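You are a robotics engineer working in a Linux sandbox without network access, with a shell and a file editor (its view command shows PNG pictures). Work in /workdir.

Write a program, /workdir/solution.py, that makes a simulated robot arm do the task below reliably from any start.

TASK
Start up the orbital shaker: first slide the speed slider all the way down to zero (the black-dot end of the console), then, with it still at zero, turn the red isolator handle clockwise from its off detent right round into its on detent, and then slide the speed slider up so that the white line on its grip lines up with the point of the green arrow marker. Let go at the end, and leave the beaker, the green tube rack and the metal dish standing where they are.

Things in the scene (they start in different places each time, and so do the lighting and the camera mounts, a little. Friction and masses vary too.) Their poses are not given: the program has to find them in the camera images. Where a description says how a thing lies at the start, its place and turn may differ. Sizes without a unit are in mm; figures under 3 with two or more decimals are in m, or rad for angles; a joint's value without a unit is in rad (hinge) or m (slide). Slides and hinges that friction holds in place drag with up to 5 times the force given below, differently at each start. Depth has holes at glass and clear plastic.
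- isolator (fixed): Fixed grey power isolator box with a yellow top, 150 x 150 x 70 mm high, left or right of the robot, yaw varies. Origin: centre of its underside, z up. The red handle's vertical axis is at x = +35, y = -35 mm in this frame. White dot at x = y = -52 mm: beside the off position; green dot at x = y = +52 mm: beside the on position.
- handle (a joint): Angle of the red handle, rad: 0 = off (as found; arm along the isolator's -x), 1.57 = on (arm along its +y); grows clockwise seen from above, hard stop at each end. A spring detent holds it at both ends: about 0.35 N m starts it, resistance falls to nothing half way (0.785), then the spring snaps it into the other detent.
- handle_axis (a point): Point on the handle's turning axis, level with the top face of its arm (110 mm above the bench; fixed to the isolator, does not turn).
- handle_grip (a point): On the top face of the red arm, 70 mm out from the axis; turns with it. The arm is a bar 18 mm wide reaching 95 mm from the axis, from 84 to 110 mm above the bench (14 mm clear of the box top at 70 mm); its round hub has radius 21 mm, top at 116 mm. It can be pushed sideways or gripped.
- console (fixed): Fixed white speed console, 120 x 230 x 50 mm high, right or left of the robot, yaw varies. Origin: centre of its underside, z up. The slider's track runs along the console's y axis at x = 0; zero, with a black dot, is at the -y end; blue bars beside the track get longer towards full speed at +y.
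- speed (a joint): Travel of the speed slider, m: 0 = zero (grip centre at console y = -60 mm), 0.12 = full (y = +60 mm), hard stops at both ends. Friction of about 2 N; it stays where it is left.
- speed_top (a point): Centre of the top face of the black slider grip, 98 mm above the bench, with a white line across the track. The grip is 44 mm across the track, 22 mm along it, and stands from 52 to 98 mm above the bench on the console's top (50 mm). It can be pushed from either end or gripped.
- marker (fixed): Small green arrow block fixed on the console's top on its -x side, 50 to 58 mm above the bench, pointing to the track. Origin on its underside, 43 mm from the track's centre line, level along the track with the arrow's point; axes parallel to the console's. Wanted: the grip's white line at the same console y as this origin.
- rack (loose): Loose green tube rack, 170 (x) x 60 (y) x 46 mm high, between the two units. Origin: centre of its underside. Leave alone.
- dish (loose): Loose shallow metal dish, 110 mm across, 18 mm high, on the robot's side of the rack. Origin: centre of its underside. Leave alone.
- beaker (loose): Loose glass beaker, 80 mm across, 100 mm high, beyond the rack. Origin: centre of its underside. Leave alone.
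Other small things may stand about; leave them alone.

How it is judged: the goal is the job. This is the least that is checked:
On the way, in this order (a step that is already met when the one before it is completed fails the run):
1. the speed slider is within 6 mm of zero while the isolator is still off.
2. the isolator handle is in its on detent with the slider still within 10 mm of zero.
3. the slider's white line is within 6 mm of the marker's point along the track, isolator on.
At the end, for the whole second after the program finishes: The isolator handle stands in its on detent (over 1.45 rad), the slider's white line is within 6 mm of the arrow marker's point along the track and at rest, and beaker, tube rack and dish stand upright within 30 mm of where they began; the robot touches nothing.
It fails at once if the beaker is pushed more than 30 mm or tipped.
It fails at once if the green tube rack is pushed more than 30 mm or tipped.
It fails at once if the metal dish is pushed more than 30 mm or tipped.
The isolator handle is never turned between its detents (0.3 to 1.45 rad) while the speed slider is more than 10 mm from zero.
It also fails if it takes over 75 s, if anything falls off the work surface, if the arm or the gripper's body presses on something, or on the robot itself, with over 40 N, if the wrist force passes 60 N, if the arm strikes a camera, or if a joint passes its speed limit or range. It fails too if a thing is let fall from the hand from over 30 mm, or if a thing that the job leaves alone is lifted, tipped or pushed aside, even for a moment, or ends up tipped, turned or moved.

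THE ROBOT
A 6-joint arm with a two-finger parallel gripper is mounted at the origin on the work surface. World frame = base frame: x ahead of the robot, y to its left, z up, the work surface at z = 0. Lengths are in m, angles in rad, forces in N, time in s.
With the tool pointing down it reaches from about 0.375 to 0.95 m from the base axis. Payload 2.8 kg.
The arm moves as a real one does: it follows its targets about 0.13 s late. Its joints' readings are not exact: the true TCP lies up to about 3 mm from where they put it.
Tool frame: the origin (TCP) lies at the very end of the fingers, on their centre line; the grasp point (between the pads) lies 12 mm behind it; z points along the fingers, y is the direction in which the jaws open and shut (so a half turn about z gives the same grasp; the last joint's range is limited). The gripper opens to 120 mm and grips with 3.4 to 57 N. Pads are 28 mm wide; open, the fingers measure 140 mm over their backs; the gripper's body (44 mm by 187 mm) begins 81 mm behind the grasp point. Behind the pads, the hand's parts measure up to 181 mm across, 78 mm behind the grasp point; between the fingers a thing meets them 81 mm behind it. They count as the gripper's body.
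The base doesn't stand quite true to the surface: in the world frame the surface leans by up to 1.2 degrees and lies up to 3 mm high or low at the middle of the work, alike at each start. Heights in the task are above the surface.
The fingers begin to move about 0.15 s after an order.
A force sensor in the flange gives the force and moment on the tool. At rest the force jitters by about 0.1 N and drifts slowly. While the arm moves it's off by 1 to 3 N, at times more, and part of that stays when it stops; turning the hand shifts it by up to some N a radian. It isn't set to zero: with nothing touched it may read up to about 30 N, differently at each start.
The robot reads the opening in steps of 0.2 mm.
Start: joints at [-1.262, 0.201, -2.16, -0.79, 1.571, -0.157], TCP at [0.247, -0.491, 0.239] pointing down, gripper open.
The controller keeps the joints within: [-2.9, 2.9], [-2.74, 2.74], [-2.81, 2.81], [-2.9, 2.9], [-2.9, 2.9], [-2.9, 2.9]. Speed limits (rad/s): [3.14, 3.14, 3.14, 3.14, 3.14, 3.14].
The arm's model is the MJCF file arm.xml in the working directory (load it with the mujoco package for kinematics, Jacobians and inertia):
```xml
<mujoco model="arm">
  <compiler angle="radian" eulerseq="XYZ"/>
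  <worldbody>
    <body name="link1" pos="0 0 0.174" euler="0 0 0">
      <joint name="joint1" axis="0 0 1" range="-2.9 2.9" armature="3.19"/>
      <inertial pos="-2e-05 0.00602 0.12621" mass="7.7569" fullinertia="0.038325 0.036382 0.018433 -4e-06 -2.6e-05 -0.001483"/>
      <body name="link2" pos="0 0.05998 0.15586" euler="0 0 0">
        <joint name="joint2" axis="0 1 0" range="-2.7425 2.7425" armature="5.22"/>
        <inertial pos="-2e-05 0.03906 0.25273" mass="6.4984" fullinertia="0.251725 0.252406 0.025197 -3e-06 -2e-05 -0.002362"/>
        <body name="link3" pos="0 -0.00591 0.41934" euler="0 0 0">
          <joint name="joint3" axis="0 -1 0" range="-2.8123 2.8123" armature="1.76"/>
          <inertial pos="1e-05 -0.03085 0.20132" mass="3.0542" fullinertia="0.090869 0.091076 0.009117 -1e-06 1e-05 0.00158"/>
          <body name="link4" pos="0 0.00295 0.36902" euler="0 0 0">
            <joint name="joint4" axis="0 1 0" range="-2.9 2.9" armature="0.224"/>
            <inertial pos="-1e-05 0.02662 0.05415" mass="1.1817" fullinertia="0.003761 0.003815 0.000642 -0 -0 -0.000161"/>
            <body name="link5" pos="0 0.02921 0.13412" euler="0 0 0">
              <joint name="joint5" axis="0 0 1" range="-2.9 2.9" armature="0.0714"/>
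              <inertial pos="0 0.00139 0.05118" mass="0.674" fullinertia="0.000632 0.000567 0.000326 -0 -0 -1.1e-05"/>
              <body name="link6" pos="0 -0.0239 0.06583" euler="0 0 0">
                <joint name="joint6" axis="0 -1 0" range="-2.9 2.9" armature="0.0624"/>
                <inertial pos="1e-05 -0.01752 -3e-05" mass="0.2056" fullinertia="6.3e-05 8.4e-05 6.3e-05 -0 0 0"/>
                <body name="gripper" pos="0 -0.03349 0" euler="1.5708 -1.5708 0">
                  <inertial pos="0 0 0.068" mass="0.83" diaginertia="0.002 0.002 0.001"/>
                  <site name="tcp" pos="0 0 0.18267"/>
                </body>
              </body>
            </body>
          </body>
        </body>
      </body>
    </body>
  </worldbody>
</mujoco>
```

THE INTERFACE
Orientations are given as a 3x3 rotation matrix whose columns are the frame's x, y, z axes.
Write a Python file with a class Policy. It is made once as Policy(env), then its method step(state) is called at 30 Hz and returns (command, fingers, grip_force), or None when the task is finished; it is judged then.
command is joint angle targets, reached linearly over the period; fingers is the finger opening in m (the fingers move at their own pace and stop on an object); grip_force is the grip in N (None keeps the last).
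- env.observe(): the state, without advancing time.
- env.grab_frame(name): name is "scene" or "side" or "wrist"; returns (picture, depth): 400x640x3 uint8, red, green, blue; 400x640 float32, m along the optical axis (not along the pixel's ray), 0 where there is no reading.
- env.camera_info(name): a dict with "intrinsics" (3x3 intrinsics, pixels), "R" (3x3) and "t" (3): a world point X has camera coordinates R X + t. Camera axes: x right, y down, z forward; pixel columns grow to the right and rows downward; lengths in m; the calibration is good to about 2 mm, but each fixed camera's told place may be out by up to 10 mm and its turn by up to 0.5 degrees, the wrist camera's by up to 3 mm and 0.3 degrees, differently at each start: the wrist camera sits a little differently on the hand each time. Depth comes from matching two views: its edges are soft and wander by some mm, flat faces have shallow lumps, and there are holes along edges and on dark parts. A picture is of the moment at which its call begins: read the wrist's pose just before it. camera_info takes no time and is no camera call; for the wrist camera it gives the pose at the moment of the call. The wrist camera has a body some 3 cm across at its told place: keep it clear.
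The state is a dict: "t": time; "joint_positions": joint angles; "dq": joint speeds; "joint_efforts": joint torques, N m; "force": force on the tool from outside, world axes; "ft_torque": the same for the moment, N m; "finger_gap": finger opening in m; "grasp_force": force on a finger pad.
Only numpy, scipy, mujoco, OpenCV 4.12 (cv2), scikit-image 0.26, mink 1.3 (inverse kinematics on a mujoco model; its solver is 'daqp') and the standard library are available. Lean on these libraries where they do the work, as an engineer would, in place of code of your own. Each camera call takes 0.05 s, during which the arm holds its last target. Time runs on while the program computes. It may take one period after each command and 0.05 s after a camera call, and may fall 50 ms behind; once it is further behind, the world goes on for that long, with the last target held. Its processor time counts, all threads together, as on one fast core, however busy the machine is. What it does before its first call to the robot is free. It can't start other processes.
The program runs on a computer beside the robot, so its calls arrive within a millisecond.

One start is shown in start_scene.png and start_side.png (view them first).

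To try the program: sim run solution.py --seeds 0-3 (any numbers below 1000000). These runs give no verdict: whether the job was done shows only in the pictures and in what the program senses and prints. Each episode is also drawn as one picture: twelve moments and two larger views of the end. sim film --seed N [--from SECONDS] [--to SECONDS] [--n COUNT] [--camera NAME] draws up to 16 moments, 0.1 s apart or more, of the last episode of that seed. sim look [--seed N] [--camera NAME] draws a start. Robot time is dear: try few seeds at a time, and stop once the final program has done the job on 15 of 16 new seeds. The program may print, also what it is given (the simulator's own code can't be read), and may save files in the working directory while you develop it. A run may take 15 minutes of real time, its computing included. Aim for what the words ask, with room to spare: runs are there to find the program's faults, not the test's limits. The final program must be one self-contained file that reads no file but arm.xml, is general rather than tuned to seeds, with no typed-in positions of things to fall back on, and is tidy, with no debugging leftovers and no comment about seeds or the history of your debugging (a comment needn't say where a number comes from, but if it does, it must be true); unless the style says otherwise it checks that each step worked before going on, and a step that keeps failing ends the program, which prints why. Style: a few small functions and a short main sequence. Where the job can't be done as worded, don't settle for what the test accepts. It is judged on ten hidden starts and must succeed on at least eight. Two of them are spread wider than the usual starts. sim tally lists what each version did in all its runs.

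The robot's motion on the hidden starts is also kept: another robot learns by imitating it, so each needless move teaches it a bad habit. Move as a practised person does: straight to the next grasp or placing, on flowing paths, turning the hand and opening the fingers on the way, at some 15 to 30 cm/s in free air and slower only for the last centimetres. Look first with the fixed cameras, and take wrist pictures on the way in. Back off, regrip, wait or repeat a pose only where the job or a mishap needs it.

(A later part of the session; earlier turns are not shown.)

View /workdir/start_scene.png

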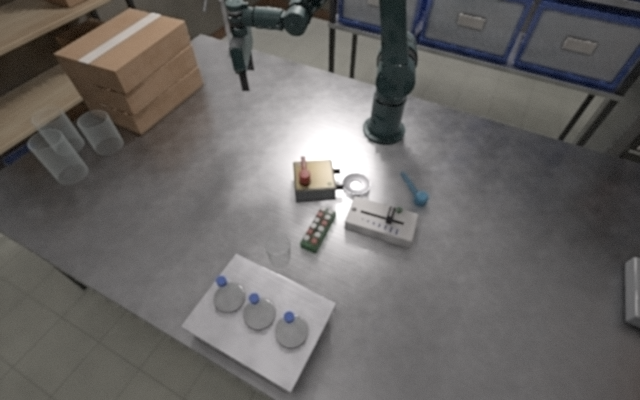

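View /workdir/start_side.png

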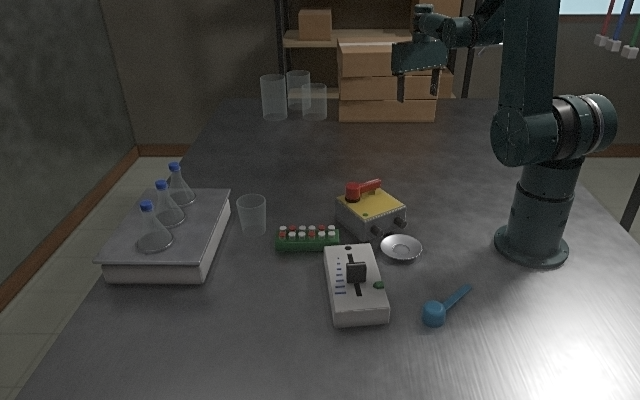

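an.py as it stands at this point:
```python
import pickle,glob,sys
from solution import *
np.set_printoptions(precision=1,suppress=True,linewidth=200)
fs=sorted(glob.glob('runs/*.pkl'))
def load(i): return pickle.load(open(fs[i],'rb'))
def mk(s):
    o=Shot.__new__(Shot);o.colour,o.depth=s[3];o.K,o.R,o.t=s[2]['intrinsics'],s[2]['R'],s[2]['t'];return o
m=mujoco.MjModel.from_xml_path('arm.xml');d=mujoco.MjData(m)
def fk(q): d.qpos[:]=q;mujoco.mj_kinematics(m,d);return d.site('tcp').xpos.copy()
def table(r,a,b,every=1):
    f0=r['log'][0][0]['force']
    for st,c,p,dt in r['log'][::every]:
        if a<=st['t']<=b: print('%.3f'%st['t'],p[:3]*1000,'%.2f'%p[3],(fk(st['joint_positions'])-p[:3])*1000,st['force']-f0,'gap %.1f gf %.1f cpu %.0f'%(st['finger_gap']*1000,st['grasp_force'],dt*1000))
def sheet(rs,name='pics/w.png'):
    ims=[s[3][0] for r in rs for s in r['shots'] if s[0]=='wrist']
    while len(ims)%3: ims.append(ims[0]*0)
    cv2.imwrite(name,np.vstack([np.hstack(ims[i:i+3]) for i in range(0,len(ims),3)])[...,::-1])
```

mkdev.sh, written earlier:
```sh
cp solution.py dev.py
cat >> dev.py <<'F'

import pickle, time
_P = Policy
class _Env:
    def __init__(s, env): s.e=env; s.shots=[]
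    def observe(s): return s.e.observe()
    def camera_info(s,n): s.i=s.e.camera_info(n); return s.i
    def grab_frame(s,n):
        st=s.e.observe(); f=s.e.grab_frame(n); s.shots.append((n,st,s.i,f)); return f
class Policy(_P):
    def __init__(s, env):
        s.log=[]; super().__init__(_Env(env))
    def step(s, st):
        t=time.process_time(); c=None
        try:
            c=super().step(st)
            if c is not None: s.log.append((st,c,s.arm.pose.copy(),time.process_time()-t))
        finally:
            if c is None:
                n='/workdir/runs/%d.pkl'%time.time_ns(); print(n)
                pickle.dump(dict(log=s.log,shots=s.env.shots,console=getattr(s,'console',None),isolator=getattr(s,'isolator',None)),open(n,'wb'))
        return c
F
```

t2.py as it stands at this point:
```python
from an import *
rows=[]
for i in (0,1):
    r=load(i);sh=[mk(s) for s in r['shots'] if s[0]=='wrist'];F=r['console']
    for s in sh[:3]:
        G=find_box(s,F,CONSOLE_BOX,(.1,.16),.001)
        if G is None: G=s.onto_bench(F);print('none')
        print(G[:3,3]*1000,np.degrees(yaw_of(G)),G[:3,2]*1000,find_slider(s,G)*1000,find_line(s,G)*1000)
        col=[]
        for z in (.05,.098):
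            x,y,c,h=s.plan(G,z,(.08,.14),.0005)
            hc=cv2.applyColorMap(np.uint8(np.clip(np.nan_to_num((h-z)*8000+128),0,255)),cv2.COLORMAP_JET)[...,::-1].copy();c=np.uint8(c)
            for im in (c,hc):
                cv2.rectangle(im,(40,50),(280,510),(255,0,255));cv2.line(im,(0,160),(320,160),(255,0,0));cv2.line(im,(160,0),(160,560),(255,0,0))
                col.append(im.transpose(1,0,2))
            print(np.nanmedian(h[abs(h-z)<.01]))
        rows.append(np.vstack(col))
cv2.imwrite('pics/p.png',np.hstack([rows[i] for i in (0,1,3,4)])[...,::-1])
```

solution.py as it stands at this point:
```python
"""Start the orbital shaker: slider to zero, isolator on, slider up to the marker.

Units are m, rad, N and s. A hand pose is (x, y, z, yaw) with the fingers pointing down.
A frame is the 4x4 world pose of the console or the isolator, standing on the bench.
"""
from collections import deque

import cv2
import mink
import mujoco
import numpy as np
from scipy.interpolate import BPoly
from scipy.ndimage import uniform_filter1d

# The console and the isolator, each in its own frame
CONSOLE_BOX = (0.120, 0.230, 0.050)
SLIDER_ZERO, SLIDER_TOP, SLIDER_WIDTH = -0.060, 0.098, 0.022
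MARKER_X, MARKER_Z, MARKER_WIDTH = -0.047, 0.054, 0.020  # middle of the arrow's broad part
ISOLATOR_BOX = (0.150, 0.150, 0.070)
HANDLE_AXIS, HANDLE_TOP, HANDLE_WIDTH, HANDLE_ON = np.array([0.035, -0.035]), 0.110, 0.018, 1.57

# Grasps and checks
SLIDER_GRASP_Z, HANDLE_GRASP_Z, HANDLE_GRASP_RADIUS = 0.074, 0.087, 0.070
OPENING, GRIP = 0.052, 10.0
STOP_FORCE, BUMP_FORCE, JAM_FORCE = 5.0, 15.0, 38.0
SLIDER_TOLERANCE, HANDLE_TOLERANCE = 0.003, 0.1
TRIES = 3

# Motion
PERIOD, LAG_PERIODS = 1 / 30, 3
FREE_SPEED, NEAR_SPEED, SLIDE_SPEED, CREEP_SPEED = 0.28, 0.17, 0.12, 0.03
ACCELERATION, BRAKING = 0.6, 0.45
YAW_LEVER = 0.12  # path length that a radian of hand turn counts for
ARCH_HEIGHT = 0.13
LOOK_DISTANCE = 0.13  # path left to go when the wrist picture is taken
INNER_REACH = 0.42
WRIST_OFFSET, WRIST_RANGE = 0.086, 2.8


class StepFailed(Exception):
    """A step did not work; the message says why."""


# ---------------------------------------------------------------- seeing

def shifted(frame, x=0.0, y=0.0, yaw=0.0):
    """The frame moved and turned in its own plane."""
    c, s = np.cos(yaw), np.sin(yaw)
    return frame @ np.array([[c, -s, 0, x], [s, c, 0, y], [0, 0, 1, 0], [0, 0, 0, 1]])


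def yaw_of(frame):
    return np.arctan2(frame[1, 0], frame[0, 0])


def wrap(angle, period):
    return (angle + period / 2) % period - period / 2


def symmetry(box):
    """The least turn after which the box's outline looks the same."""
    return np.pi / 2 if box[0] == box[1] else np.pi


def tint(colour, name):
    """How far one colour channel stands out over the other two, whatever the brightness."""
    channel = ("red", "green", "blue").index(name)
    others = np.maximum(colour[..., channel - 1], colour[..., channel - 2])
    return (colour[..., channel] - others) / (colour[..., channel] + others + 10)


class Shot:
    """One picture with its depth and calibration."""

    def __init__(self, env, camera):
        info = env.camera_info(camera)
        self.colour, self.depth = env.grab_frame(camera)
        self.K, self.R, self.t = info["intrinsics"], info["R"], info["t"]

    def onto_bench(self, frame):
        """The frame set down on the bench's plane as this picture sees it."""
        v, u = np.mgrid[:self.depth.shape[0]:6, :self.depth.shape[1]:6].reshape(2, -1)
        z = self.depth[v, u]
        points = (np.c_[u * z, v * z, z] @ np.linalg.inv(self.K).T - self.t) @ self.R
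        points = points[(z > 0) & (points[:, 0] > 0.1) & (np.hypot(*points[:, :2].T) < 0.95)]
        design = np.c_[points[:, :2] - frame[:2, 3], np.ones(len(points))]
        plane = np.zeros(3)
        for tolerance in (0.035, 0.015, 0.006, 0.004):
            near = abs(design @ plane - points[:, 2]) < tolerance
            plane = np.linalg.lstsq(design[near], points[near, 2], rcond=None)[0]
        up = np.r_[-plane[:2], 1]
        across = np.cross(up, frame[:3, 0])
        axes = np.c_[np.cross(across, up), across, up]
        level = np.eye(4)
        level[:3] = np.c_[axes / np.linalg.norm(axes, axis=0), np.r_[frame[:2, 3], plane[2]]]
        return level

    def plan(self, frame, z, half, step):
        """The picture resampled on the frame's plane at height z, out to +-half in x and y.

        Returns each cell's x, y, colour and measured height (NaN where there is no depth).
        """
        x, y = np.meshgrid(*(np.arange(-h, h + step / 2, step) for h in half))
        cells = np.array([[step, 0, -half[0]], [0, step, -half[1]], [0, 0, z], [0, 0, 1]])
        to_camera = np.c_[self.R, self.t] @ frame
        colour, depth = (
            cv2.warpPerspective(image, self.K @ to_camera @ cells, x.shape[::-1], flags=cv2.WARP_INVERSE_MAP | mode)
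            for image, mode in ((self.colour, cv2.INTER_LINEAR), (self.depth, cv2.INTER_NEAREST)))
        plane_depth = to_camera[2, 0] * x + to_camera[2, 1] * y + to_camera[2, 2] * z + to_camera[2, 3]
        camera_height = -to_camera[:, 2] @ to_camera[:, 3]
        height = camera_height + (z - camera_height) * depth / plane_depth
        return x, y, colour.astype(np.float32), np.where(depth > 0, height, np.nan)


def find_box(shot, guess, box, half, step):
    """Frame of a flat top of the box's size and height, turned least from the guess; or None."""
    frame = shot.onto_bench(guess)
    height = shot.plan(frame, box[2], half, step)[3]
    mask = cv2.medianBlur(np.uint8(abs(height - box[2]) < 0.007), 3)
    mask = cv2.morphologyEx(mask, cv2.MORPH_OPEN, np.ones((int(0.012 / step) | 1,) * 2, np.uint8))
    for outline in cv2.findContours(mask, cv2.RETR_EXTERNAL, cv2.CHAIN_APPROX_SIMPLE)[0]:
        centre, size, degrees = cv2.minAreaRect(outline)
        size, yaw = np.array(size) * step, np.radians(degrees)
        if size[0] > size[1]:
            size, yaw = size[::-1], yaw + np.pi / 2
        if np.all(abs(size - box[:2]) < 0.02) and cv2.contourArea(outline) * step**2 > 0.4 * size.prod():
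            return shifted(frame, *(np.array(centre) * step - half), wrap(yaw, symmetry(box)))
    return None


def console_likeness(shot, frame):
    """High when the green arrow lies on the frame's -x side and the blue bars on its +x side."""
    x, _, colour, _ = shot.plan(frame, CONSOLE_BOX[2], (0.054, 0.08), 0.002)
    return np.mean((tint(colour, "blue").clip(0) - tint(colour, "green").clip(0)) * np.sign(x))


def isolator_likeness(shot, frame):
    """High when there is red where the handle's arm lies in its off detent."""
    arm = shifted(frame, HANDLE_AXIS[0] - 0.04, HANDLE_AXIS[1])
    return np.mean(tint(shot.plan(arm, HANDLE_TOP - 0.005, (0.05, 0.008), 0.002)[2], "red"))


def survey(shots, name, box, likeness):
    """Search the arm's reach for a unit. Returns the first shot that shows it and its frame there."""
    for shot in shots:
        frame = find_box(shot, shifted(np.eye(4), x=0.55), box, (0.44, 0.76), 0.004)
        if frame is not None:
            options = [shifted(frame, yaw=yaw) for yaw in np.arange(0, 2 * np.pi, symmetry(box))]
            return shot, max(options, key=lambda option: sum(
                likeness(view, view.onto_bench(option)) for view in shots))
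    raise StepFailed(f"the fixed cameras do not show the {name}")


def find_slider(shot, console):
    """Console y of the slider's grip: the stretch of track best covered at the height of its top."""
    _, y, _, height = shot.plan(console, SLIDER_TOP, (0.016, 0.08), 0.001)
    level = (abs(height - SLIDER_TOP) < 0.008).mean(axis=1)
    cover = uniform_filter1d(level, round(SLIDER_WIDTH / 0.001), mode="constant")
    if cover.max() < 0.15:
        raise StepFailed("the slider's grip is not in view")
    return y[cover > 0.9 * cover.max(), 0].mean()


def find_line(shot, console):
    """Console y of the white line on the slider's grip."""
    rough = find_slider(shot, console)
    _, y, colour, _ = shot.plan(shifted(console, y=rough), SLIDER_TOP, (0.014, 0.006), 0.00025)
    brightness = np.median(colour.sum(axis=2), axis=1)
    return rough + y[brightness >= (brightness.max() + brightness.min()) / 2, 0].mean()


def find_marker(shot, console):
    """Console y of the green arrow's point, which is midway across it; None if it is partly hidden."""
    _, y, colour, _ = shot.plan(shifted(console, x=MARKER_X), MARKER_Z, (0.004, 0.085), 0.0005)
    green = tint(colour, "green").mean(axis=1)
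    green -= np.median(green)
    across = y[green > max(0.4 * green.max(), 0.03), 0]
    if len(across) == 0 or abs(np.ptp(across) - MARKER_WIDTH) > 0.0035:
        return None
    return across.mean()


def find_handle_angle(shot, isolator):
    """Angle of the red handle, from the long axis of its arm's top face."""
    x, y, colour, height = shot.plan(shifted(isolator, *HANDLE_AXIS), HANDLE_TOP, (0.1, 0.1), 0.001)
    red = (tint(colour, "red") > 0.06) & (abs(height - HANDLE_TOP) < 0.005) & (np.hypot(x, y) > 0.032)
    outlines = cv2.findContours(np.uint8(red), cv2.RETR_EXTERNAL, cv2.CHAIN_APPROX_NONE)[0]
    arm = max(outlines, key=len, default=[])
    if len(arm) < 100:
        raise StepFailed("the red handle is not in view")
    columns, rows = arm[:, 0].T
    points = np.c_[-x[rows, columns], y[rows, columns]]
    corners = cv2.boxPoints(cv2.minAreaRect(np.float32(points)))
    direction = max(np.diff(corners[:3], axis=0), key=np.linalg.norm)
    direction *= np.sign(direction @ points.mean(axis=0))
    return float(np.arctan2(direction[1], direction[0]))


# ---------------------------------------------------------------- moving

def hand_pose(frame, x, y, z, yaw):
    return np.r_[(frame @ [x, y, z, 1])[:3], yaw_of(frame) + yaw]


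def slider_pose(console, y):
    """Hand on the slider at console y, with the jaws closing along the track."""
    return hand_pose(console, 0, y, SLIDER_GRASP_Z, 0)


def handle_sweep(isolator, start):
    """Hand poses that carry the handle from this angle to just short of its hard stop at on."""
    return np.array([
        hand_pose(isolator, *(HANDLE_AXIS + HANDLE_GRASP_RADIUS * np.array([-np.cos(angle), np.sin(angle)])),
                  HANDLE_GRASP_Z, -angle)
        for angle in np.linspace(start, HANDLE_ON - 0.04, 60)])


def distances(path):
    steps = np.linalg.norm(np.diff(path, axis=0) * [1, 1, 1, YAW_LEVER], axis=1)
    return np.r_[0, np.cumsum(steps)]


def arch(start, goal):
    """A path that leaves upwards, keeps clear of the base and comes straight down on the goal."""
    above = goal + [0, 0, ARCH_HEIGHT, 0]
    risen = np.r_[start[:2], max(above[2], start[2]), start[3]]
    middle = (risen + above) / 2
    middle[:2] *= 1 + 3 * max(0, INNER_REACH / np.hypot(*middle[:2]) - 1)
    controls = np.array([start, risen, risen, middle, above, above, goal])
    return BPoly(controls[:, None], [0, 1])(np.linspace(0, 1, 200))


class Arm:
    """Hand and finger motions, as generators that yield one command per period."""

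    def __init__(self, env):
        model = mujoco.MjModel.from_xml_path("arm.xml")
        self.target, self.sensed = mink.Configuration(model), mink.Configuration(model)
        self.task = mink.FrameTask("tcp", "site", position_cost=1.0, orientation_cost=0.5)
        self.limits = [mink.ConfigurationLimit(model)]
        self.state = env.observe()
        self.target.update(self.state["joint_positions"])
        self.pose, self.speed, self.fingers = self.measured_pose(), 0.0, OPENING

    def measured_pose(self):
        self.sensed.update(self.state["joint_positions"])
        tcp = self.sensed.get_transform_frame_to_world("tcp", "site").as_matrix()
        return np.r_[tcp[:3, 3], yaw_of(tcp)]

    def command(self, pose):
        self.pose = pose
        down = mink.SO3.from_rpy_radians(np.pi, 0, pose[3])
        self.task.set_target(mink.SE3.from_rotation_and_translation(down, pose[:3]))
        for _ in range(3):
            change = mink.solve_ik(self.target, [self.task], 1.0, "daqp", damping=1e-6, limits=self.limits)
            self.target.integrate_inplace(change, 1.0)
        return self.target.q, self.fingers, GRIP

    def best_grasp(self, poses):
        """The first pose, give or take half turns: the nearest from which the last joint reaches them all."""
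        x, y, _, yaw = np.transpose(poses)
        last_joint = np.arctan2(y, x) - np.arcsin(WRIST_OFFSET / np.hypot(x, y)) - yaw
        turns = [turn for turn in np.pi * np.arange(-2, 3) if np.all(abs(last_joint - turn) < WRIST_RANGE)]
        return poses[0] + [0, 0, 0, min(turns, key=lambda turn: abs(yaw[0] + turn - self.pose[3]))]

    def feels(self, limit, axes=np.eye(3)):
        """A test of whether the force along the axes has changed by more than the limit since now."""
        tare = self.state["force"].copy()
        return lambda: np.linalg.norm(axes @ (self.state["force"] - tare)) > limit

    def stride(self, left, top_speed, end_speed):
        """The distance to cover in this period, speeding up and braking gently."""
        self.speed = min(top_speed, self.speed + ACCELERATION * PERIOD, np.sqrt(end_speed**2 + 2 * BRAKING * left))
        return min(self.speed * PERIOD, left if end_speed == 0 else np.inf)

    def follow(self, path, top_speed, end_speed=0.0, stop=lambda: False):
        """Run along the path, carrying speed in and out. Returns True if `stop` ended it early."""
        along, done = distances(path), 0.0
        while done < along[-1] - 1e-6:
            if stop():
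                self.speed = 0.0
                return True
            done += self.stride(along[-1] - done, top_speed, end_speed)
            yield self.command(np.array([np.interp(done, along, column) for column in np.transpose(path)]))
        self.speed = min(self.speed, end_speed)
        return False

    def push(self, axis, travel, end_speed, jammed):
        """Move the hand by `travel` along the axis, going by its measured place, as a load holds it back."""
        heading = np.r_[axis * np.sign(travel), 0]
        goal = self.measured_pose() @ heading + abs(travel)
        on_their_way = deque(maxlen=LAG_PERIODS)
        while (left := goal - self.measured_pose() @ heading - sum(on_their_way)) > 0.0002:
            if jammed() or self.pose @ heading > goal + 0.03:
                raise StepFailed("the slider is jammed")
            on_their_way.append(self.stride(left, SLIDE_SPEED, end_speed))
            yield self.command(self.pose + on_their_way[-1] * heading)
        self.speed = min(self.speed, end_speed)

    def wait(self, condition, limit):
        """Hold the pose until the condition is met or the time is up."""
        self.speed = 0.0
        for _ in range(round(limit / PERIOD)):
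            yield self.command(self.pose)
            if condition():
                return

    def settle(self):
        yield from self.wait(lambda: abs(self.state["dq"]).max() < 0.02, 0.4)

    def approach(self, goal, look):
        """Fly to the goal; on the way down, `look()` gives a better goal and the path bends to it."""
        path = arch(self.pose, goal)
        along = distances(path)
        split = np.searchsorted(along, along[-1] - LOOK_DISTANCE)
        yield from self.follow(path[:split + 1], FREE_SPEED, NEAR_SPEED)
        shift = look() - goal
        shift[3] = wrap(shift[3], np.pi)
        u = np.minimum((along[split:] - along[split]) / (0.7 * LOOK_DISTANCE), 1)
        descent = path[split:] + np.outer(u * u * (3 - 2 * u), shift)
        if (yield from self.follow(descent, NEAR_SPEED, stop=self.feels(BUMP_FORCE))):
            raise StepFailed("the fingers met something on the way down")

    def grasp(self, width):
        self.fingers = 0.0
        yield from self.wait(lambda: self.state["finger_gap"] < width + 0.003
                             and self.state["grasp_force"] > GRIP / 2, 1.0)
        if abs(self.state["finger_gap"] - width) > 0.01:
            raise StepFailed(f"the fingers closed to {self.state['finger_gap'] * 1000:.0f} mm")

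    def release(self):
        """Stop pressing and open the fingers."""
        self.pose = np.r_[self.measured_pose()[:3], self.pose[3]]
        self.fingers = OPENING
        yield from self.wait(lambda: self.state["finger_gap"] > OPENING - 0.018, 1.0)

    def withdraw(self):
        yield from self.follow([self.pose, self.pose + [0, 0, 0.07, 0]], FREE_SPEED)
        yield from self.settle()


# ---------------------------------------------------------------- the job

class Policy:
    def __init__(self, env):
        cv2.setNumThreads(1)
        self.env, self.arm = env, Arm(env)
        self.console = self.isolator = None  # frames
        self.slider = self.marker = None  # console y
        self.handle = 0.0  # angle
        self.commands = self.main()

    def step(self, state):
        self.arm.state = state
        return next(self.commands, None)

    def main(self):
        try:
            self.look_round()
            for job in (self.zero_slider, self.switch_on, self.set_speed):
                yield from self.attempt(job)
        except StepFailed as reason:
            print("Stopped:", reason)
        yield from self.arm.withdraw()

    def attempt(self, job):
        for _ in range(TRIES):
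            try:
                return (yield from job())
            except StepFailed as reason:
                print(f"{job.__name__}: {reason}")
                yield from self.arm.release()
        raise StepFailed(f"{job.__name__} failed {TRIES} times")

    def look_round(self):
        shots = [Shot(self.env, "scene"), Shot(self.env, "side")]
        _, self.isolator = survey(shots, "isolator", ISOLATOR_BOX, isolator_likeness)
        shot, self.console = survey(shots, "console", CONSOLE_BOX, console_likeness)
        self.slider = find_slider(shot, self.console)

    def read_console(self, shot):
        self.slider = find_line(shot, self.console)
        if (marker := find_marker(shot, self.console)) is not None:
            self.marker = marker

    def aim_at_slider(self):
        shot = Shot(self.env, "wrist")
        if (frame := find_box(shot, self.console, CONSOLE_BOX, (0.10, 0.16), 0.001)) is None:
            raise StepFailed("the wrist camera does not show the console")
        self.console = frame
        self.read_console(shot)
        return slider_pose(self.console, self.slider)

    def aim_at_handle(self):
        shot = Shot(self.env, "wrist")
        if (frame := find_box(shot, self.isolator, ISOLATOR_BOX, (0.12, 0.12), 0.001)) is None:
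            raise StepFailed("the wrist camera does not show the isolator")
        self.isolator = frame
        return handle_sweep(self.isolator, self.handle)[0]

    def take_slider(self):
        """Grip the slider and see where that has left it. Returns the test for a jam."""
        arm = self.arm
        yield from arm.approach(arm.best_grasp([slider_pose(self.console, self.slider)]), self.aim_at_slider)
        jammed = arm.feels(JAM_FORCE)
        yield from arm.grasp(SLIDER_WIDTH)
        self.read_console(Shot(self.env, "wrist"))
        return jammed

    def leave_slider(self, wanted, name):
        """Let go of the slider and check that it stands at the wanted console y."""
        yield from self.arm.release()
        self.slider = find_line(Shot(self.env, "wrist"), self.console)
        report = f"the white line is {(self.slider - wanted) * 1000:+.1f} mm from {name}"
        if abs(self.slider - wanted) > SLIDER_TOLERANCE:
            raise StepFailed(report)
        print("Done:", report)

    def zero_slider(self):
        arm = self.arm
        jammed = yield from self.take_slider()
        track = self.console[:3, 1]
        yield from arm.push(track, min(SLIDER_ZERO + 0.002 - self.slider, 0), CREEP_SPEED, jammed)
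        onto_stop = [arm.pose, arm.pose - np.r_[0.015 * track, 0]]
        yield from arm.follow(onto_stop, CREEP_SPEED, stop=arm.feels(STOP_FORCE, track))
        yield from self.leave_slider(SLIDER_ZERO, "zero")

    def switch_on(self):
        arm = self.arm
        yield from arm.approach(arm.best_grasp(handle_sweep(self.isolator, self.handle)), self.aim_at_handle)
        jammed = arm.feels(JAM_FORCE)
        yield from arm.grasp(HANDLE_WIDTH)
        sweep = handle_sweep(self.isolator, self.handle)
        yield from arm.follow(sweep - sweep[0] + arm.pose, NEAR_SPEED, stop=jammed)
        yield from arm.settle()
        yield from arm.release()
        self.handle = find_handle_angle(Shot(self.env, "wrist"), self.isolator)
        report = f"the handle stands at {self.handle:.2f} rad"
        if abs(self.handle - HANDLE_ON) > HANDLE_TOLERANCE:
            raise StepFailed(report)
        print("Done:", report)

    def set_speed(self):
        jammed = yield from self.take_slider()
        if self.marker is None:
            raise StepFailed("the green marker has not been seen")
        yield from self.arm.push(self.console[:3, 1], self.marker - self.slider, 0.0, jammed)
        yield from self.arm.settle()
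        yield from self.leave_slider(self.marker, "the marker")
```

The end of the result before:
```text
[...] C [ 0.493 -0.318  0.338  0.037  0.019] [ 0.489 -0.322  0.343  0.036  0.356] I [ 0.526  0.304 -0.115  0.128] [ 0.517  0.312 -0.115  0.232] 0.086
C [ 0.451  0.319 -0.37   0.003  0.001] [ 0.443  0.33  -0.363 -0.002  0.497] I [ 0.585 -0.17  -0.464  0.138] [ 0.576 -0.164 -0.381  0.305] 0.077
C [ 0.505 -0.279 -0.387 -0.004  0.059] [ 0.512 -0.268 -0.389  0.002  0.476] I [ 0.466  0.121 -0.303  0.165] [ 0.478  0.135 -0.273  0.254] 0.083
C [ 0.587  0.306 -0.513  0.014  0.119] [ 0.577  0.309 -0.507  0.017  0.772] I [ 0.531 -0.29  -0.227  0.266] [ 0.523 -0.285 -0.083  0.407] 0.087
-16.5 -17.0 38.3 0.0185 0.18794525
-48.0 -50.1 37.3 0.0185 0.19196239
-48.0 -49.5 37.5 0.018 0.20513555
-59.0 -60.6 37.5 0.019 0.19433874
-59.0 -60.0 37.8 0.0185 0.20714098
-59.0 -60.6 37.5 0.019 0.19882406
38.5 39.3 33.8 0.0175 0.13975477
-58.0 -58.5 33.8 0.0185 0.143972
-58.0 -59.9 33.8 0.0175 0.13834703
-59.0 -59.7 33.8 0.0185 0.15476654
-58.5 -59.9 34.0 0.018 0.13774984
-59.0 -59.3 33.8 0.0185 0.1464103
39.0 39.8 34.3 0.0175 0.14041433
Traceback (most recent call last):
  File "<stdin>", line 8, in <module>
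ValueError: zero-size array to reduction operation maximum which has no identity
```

```bash
cd /workdir; sed -i 's/-0.047, 0.054, 0.020/-0.047, 0.054, 0.019/; s/MARKER_WIDTH) > 0.0035/MARKER_WIDTH) > 0.003/' solution.py; python - <<'E'
from an import *
ims=[]
for i in range(4):
    r=load(i);F=r['console']
    for k,s in enumerate([mk(s) for s in r['shots'] if s[0]=='wrist']):
        if i==3 and k>=6: print('handle',find_handle_angle(s,r['isolator']));continue
        l=find_line(s,F)
        print('%.1f %.1f'%(find_slider(s,F)*1e3,l*1e3),round(1e3*(find_marker(s,F) or 0),1),end=' | ')
        c=np.uint8(s.plan(shifted(F,y=l),SLIDER_TOP,(.025,.016),.0002)[2]);c[80,::4]=(255,0,0);ims.append(c)
while len(ims)%7: ims.append(ims[0]*0)
cv2.imwrite('pics/p.png',np.vstack([np.hstack(ims[i:i+7]) for i in range(0,len(ims),7)])[...,::-1])
E
bash mkdev.sh; sim run dev.py --seeds 0-1
```

View /workdir/pics/p.png

```text
-16.5 -17.0 38.3 | -48.0 -50.1 37.3 | -48.0 -49.5 37.5 | -59.0 -60.6 37.5 | -59.0 -60.0 37.8 | -59.0 -60.6 37.5 | 38.5 39.3 33.8 | -58.0 -58.5 33.8 | -58.0 -59.9 33.8 | -59.0 -59.7 33.8 | -58.5 -59.9 34.0 | -59.0 -59.3 33.8 | 39.0 39.8 34.3 | 39.5 40.4 0.0 | -57.0 -57.5 34.3 | -56.5 -58.1 34.3 | -58.5 -57.9 34.0 | -58.0 -58.8 34.3 | -58.0 -59.4 34.3 | -60.0 -59.1 34.3 | -58.0 -58.3 34.3 | -16.5 -17.1 37.8 | -20.0 -18.5 37.0 | -59.0 -60.6 36.8 | -58.5 -60.2 37.3 | -61.5 -60.6 36.8 | -59.0 -60.6 37.0 | handle 0.0
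handle 1.5707963705062866
handle 1.5707963705062866
handle 1.5707963705062866
handle 1.5707963705062866
handle 1.5707963705062866
seed 0: ran (17.53 s)
  peaks (forces smoothed over 0.04 s; joint_speed as a share of its limit): {'wrist_N': 21.04, 'joint_speed': 0.42}
  printed:
    Done: the white line is -0.9 mm from zero
    Done: the handle stands at 1.55 rad
    Done: the white line is +1.8 mm from the marker
    /workdir/runs/1799214745202338553.pkl
seed 1: ran (24.6 s)
  peaks (forces smoothed over 0.04 s; joint_speed as a share of its limit): {'wrist_N': 18.76, 'joint_speed': 0.45}
  printed:
    Done: the white line is +0.7 mm from zero
    Done: the handle stands at 1.57 rad
    set_speed: the white line is +3.0 mm from the marker
    set_speed: the white line is +4.4 mm from the marker
    Done: the white line is +1.0 mm from the marker
    /workdir/runs/1799214754675701370.pkl
seed 0 drawn, picture: /workdir/pics/film_20_0.png
seed 1 drawn, picture: /workdir/pics/film_20_1.png
2 run
```

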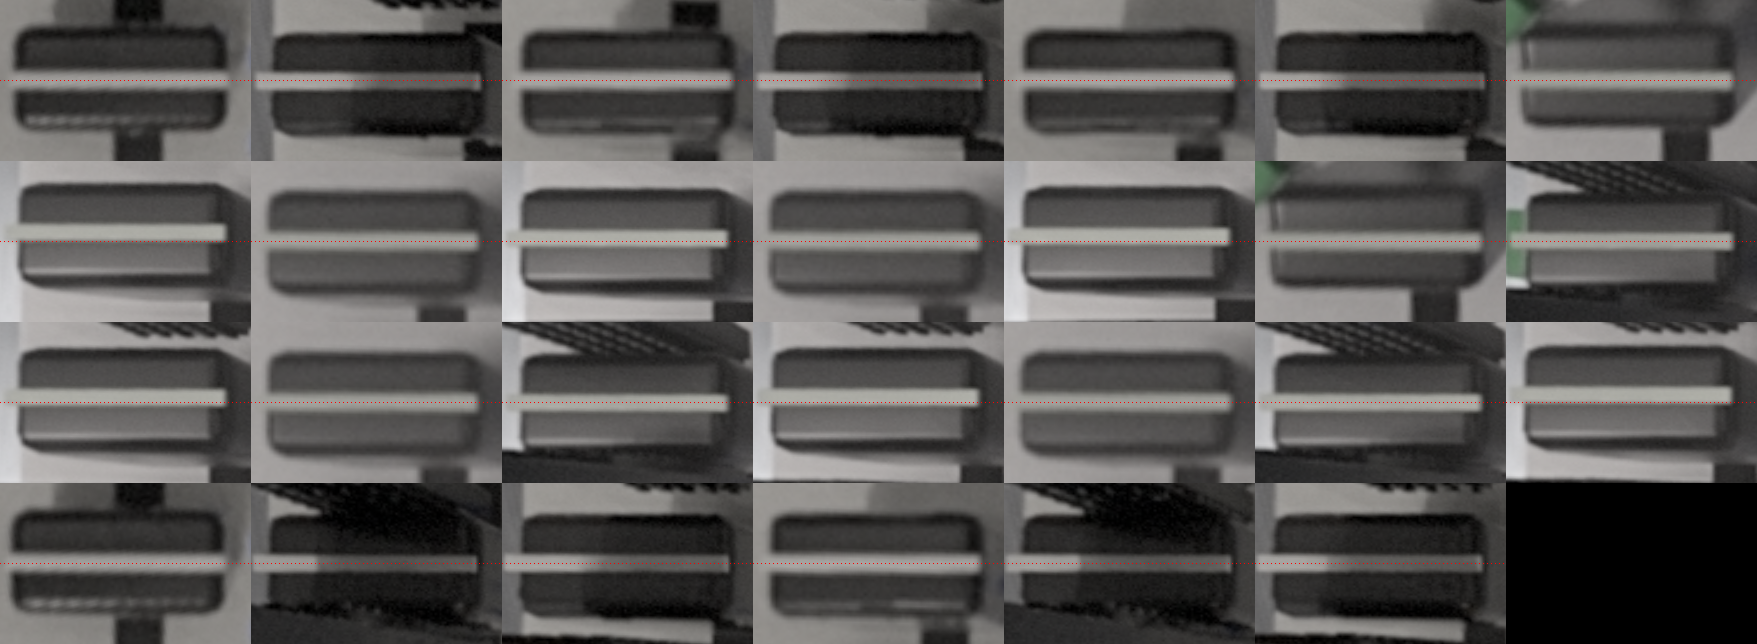

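```bash
cd /workdir; python - <<'E'
s=open('solution.py').read()
a=s.index('def find_line');b=s.index('def find_marker')
s=s[:a]+'''def find_line(shot, console):
    """Console y of the white line on the slider's grip: midway between a rising and a falling edge."""
    rough, step = find_slider(shot, console), 0.0002
    _, y, colour, _ = shot.plan(shifted(console, y=rough), SLIDER_TOP, (0.014, 0.0075), step)
    slope = gaussian_filter1d(colour.mean(axis=(1, 2)), 3, order=1)
    half = round(LINE_WIDTH / 2 / step)
    edges = slope[:-2 * half].clip(0) * -slope[2 * half:]
    return rough + y[half + np.argmax(edges), 0]


'''+s[b:]
s=s.replace('import uniform_filter1d','import gaussian_filter1d, uniform_filter1d').replace('SLIDER_WIDTH = -0.060, 0.098, 0.022','SLIDER_WIDTH, LINE_WIDTH = -0.060, 0.098, 0.022, 0.0036')
open('solution.py','w').write(s)
E
python - <<'E'
from an import *
for i in (0,1,2,4,5):
    r=load(i);F=r['console']
    for k,s in enumerate([s for s in r['shots'] if s[0]=='wrist']):
        t=s[1]['t'];s=mk(s)
        try:print('t%.1f %.1f %.1f'%(t,find_slider(s,F)*1e3,find_line(s,F)*1e3),round(1e3*(find_marker(s,F) or 0),1),end=' | ')
        except StepFailed: pass
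    print()
def tab(r,a,b):
    F=r['console'];f0=None
    for st,c,p,dt in r['log']:
        if a<=st['t']<=b:
            if f0 is None:f0=st['force']
            m_=fk(st['joint_positions']);Rz=d.site('tcp').xmat.reshape(3,3)[:,2]
            print('%.2f'%st['t'],(p[:3]-F[:3,3])@F[:3,:3]*1e3,(m_-F[:3,3])@F[:3,:3]*1e3,np.degrees(Rz@F[:3,:2]),(st['force']-f0)@F[:3,:3],'%.1f'%(st['finger_gap']*1e3),'%.3f'%abs(st['dq']).max())
r=load(5);tab(r,13.6,16.5)
E
```

```text
t2.0 -16.5 -17.0 38.3 | t4.1 -48.0 -49.9 37.3 | t4.9 -48.0 -49.5 37.5 | t7.2 -59.0 -60.5 37.5 | t8.0 -59.0 -60.1 37.8 | t9.8 -59.0 -60.5 37.5 | 
t3.6 38.5 39.2 33.8 | t7.0 -58.0 -60.3 33.8 | t7.8 -58.0 -59.9 33.8 | t9.9 -59.0 -60.3 33.8 | t10.8 -58.5 -60.0 34.0 | t12.9 -59.0 -60.3 33.8 | 
t3.6 39.0 39.7 34.3 | t4.8 39.5 40.2 0.0 | t6.7 -57.0 -58.5 34.3 | t7.5 -56.5 -58.2 34.3 | t8.8 -58.5 -57.8 34.0 | t9.7 -58.0 -59.9 34.3 | t10.5 -58.0 -59.5 34.3 | t11.8 -60.0 -59.1 34.3 | t12.6 -58.0 -59.9 34.3 | 
t2.0 -18.0 -18.5 37.3 | t3.3 -21.0 -19.7 36.5 | t4.2 -60.0 -61.9 36.5 | t12.6 -58.0 -59.3 38.5 | t13.8 -55.5 -58.4 38.8 | t15.3 40.0 40.7 39.0 | 
t3.6 37.0 38.3 33.3 | t4.8 38.0 38.7 0.0 | t6.3 -60.0 -61.5 33.0 | t14.2 -61.5 -60.6 33.8 | t15.4 -61.0 -60.9 33.0 | t16.8 36.5 34.6 0.0 | t17.6 36.5 35.0 33.0 | t18.9 35.0 35.9 0.0 | t19.4 38.0 35.9 0.0 | t20.1 37.5 36.2 33.0 | t21.4 36.5 36.8 0.0 | t22.3 35.0 32.9 0.0 | 
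13.62 [ -28.5 -229.3  201.6] [ -35.4 -273.9  207. ] [-0.4 -0.8] [0. 0. 0.] 52.1 0.516
13.65 [ -26.8 -220.3  201. ] [ -33.7 -264.9  206.7] [-0.4 -0.7] [ 1.3  0.8 -0.3] 52.1 0.510
13.68 [ -25.2 -211.3  200.3] [ -32.1 -255.9  206.4] [-0.4 -0.7] [ 1.1  0.1 -0.2] 52.1 0.502
13.72 [ -23.6 -202.3  199.6] [ -30.4 -247.   206. ] [-0.4 -0.7] [-0.2  0.3 -0.4] 52.1 0.496
13.75 [ -22.  -193.4  198.8] [ -28.7 -238.   205.5] [-0.4 -0.7] [1.7 0.6 0.6] 52.1 0.489
13.78 [ -20.4 -184.4  197.9] [ -27. -229.  205.] [-0.5 -0.7] [0.1 0.3 0.6] 52.1 0.481
13.82 [ -18.8 -175.5  196.9] [ -25.3 -220.1  204.4] [-0.5 -0.7] [ 1.6 -0.1 -0.8] 52.1 0.475
13.85 [ -17.2 -166.5  195.7] [ -23.6 -211.1  203.7] [-0.5 -0.7] [ 1.1  1.7 -1. ] 52.1 0.467
13.88 [ -15.6 -157.6  194.4] [ -22.  -202.2  202.9] [-0.5 -0.7] [1.3 0.1 0.6] 52.1 0.460
13.92 [ -14.  -148.8  192.9] [ -20.3 -193.2  202. ] [-0.5 -0.7] [0.3 1.3 0.7] 52.1 0.452
13.95 [ -12.5 -140.5  191.3] [ -18.6 -184.3  201.1] [-0.5 -0.7] [-0.2  1.8  0.3] 52.1 0.445
13.98 [ -11.2 -132.7  189.6] [ -16.9 -175.4  200. ] [-0.5 -0.7] [0.5 1.7 1. ] 52.1 0.436
14.02 [  -9.9 -125.5  187.8] [ -15.2 -166.5  198.8] [-0.5 -0.7] [ 0.7  0.9 -0.3] 52.1 0.425
14.05 [  -8.7 -118.8  185.9] [ -13.6 -157.8  197.4] [-0.5 -0.7] [0.9 1.1 1.3] 52.1 0.407
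14.08 [  -7.6 -112.7  183.9] [ -12.  -149.4  195.9] [-0.5 -0.7] [1.6 1.9 0.6] 52.1 0.392
14.12 [  -6.7 -107.5  182. ] [ -10.6 -141.5  194.2] [-0.5 -0.7] [1.  2.1 0.2] 52.1 0.374
14.15 [  -5.8 -102.4  179.9] [  -9.3 -134.   192.4] [-0.5 -0.7] [1.7 2.2 0.7] 52.1 0.353
14.23 [ -4.9 -97.4 177.6] [  -6.8 -118.2  187.6] [-0.6 -0.6] [0.5 3.5 1.2] 52.1 0.247
14.27 [ -4.1 -92.6 174.9] [  -6.5 -114.7  185.9] [-0.6 -0.7] [0.1 2.  0.2] 52.1 0.188
14.30 [ -3.3 -87.9 172. ] [  -5.8 -111.4  184.4] [-0.6 -0.8] [0.6 0.6 0.4] 52.1 0.221
14.33 [ -2.6 -83.5 168.6] [  -5.1 -107.2  182.7] [-0.7 -0.7] [0.5 1.1 1.5] 52.1 0.265
14.37 [ -2.  -79.3 164.9] [  -4.7 -102.4  180.3] [-0.8 -0.8] [0.1 2.  1.4] 52.1 0.302
14.40 [ -1.4 -75.6 160.8] [ -4.4 -97.7 177.2] [-0.9 -0.8] [0.7 2.7 1.6] 52.1 0.337
14.43 [ -0.9 -72.3 156.3] [ -4.2 -93.1 173.5] [-1.1 -0.9] [0.3 2.8 0.1] 52.1 0.356
14.47 [ -0.5 -69.4 151.4] [ -3.9 -88.6 169.8] [-1.1 -0.9] [ 0.2  3.6 -0.1] 52.1 0.361
14.50 [ -0.1 -67.1 146.3] [ -3.3 -84.3 166.2] [-1.1 -0.9] [-0.1  3.5 -0.8] 52.1 0.365
14.53 [  0.1 -65.3 141. ] [ -2.5 -80.3 162.3] [-1.1 -0.9] [0.4 3.1 0.4] 52.1 0.375
14.57 [  0.3 -63.8 135.5] [ -1.9 -76.7 158.1] [-1.1 -0.9] [0.1 2.9 0.3] 52.1 0.386
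14.60 [  0.4 -62.7 129.9] [ -1.4 -73.6 153.5] [-1.1 -0.9] [1.1 3.2 0.2] 52.1 0.393
14.63 [  0.4 -61.9 124.3] [ -1.1 -71.  148.4] [-1.1 -0.9] [0.8 3.1 0.7] 52.1 0.398
14.67 [  0.4 -61.4 118.7] [ -0.9 -68.9 143.1] [-1.1 -0.9] [1.  2.8 0.8] 52.1 0.398
14.70 [  0.4 -61.  113. ] [ -0.8 -67.2 137.7] [-1.1 -0.9] [1.3 2.7 0.3] 52.1 0.398
14.73 [  0.4 -60.7 107.4] [ -0.7 -65.9 132.1] [-1.2 -0.9] [-0.1  2.8  0.7] 52.1 0.396
14.77 [  0.4 -60.6 101.7] [ -0.6 -64.9 126.5] [-1.2 -0.9] [ 0.7  3.  -0. ] 52.1 0.394
14.80 [  0.3 -60.5  96.5] [ -0.6 -64.2 120.8] [-1.2 -1. ] [1.  2.7 0.4] 52.1 0.392
14.83 [  0.2 -60.5  91.8] [ -0.5 -63.7 115.1] [-1.2 -1. ] [0.6 2.9 0.3] 52.1 0.391
14.87 [  0.2 -60.5  87.7] [ -0.5 -63.3 109.5] [-1.2 -1. ] [0.3 2.3 0.8] 52.1 0.389
14.90 [  0.1 -60.6  84. ] [ -0.5 -63.1 103.9] [-1.2 -1. ] [0.8 2.5 0.3] 52.1 0.376
14.93 [  0.1 -60.6  80.9] [ -0.6 -63.   98.5] [-1.2 -1. ] [ 0.3  2.3 -0.1] 52.1 0.353
14.97 [  0.1 -60.6  78.4] [ -0.7 -63.   93.5] [-1.3 -1. ] [0.5 2.1 0.3] 52.1 0.324
15.00 [  0.  -60.6  76.4] [ -0.8 -63.   89. ] [-1.3 -1. ] [1.  2.  0.3] 52.1 0.292
15.03 [  0.  -60.7  75. ] [ -0.7 -63.   85.2] [-1.2 -1. ] [ 0.6  2.  -0.1] 52.1 0.276
15.07 [ -0.  -60.7  74.5] [ -0.6 -62.8  81.9] [-1.2 -1. ] [0.8 2.4 0.3] 52.1 0.243
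15.10 [ -0.  -60.7  74.5] [ -0.5 -62.6  79.3] [-1.1 -0.9] [0.3 1.5 0.5] 52.1 0.200
15.13 [ -0.  -60.7  74.5] [ -0.5 -62.5  77.1] [-1.1 -0.9] [0.6 2.4 0.1] 52.1 0.151
15.17 [ -0.  -60.7  74.5] [ -0.6 -62.4  75.4] [-1.1 -0.9] [ 0.4  2.5 -0.4] 52.1 0.098
15.20 [ -0.  -60.7  74.5] [ -0.7 -62.2  74.5] [-1.1 -0.9] [ 0.6  2.3 -0.8] 52.1 0.068
15.23 [ -0.  -60.7  74.5] [ -0.5 -62.   74.2] [-1.  -0.9] [ 0.2  2.7 -0.3] 52.1 0.054
15.27 [ -0.  -60.7  74.5] [ -0.2 -61.7  74.5] [-1.  -0.9] [0.2 3.1 0.1] 50.9 0.041
15.30 [ -0.  -60.7  74.5] [  0.  -61.4  74.7] [-0.9 -0.8] [0.1 2.8 0. ] 45.9 0.027
15.33 [ -0.  -60.7  74.5] [  0.1 -61.2  74.9] [-0.8 -0.8] [0.5 2.4 0.1] 38.5 0.015
15.37 [ -0.  -60.7  74.5] [  0.1 -61.1  74.9] [-0.8 -0.8] [0.7 2.3 0.5] 30.1 0.006
15.40 [ -0.  -60.   74.5] [  0.3 -62.4  74.7] [-0.8 -1.1] [ 1.4 -7.2  3.6] 22.2 0.220
15.48 [ -0.  -58.7  74.5] [  0.3 -62.3  74.8] [-0.8 -1. ] [-1.3 -2.8  3.3] 22.2 0.039
15.52 [ -0.  -56.7  74.5] [  0.3 -62.3  74.8] [-0.8 -1. ] [-1.3 -2.4  2.5] 22.2 0.048
15.55 [ -0.  -54.   74.5] [  0.4 -62.3  74.8] [-0.8 -1. ] [-3.4 -2.7  4.8] 22.2 0.013
15.58 [ -0.  -50.7  74.5] [  0.4 -62.2  74.8] [-0.8 -1.1] [-4.7 -5.9  5.2] 22.2 0.046
15.62 [ -0.  -46.7  74.5] [  0.4 -61.   74.8] [-0.7 -1. ] [-5.3 -5.3  5.3] 22.2 0.068
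15.65 [ -0.  -42.7  74.5] [  0.4 -59.3  74.8] [-0.7 -1. ] [-6.1 -5.2  4.7] 22.2 0.101
15.68 [ -0.  -38.7  74.5] [  0.5 -56.9  74.8] [-0.6 -1. ] [-6.6 -4.9  3.1] 22.2 0.120
15.72 [ -0.  -34.7  74.5] [  0.5 -53.8  74.8] [-0.6 -0.9] [-6.5 -4.9  3.8] 22.2 0.164
15.75 [ -0.  -30.7  74.5] [  0.5 -50.4  74.8] [-0.6 -0.9] [-6.3 -4.6  3.2] 22.2 0.184
15.78 [ -0.  -26.7  74.5] [  0.5 -46.6  74.7] [-0.6 -0.9] [-6.2 -5.1  3. ] 22.2 0.199
15.82 [ -0.  -22.7  74.5] [  0.5 -42.7  74.7] [-0.6 -0.9] [-6.1 -5.   3. ] 22.2 0.206
15.85 [ -0.  -18.7  74.5] [  0.5 -38.8  74.7] [-0.6 -0.9] [-5.9 -4.9  4.1] 22.2 0.212
15.88 [ -0.  -14.7  74.5] [  0.6 -34.8  74.7] [-0.6 -0.9] [-5.7 -5.   3.6] 22.2 0.213
15.92 [ -0.  -10.7  74.5] [  0.6 -30.8  74.7] [-0.6 -0.9] [-5.  -4.8  3.5] 22.2 0.216
15.95 [-0.  -6.7 74.5] [  0.6 -26.8  74.7] [-0.6 -0.9] [-5.1 -5.5  3.6] 22.2 0.218
15.98 [-0.  -2.7 74.5] [  0.6 -22.8  74.7] [-0.6 -0.9] [-5.2 -5.3  3.5] 22.2 0.221
16.02 [-0.   1.3 74.5] [  0.6 -18.8  74.7] [-0.6 -0.9] [-5.2 -5.1  3.8] 22.2 0.223
16.05 [-0.   5.3 74.5] [  0.6 -14.8  74.6] [-0.6 -0.9] [-5.1 -5.   3. ] 22.2 0.225
16.08 [-0.   9.3 74.5] [  0.7 -10.8  74.6] [-0.6 -0.9] [-5.  -5.8  2.8] 22.2 0.227
16.12 [-0.  13.3 74.5] [ 0.7 -6.8 74.6] [-0.6 -0.9] [-5.  -5.4  2.6] 22.2 0.229
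16.15 [-0.  17.3 74.5] [ 0.7 -2.8 74.6] [-0.6 -0.9] [-4.9 -4.9  3.2] 22.2 0.231
16.18 [-0.  21.3 74.5] [ 0.7  1.2 74.6] [-0.6 -0.9] [-5.5 -4.4  3.4] 22.2 0.233
16.22 [-0.  25.  74.5] [ 0.7  5.2 74.6] [-0.6 -0.9] [-5.1 -5.2  3.2] 22.2 0.236
16.25 [-0.  28.2 74.5] [ 0.8  9.2 74.6] [-0.6 -0.9] [-4.8 -4.7  2.7] 22.2 0.238
16.28 [-0.  30.8 74.6] [ 0.8 13.2 74.6] [-0.6 -0.9] [-4.3 -4.8  2.8] 22.2 0.237
16.32 [-0.  32.9 74.6] [ 0.8 17.1 74.5] [-0.6 -0.9] [-3.6 -4.2  3.3] 22.2 0.229
16.35 [-0.  34.4 74.6] [ 0.8 20.8 74.5] [-0.6 -0.9] [-4.2 -5.   2.6] 22.2 0.212
16.38 [-0.  35.  74.6] [ 0.8 24.2 74.5] [-0.6 -0.9] [-3.3 -4.3  2.5] 22.2 0.188
16.42 [-0.  35.  74.6] [ 0.8 27.  74.5] [-0.5 -0.9] [-3.3 -4.1  2.3] 22.2 0.160
16.45 [-0.  35.  74.6] [ 0.8 29.4 74.5] [-0.5 -0.9] [-2.8 -3.7  1.8] 22.2 0.125
16.48 [-0.  35.  74.6] [ 0.8 31.1 74.5] [-0.5 -0.9] [-3.1 -4.3  1.5] 22.2 0.084
```

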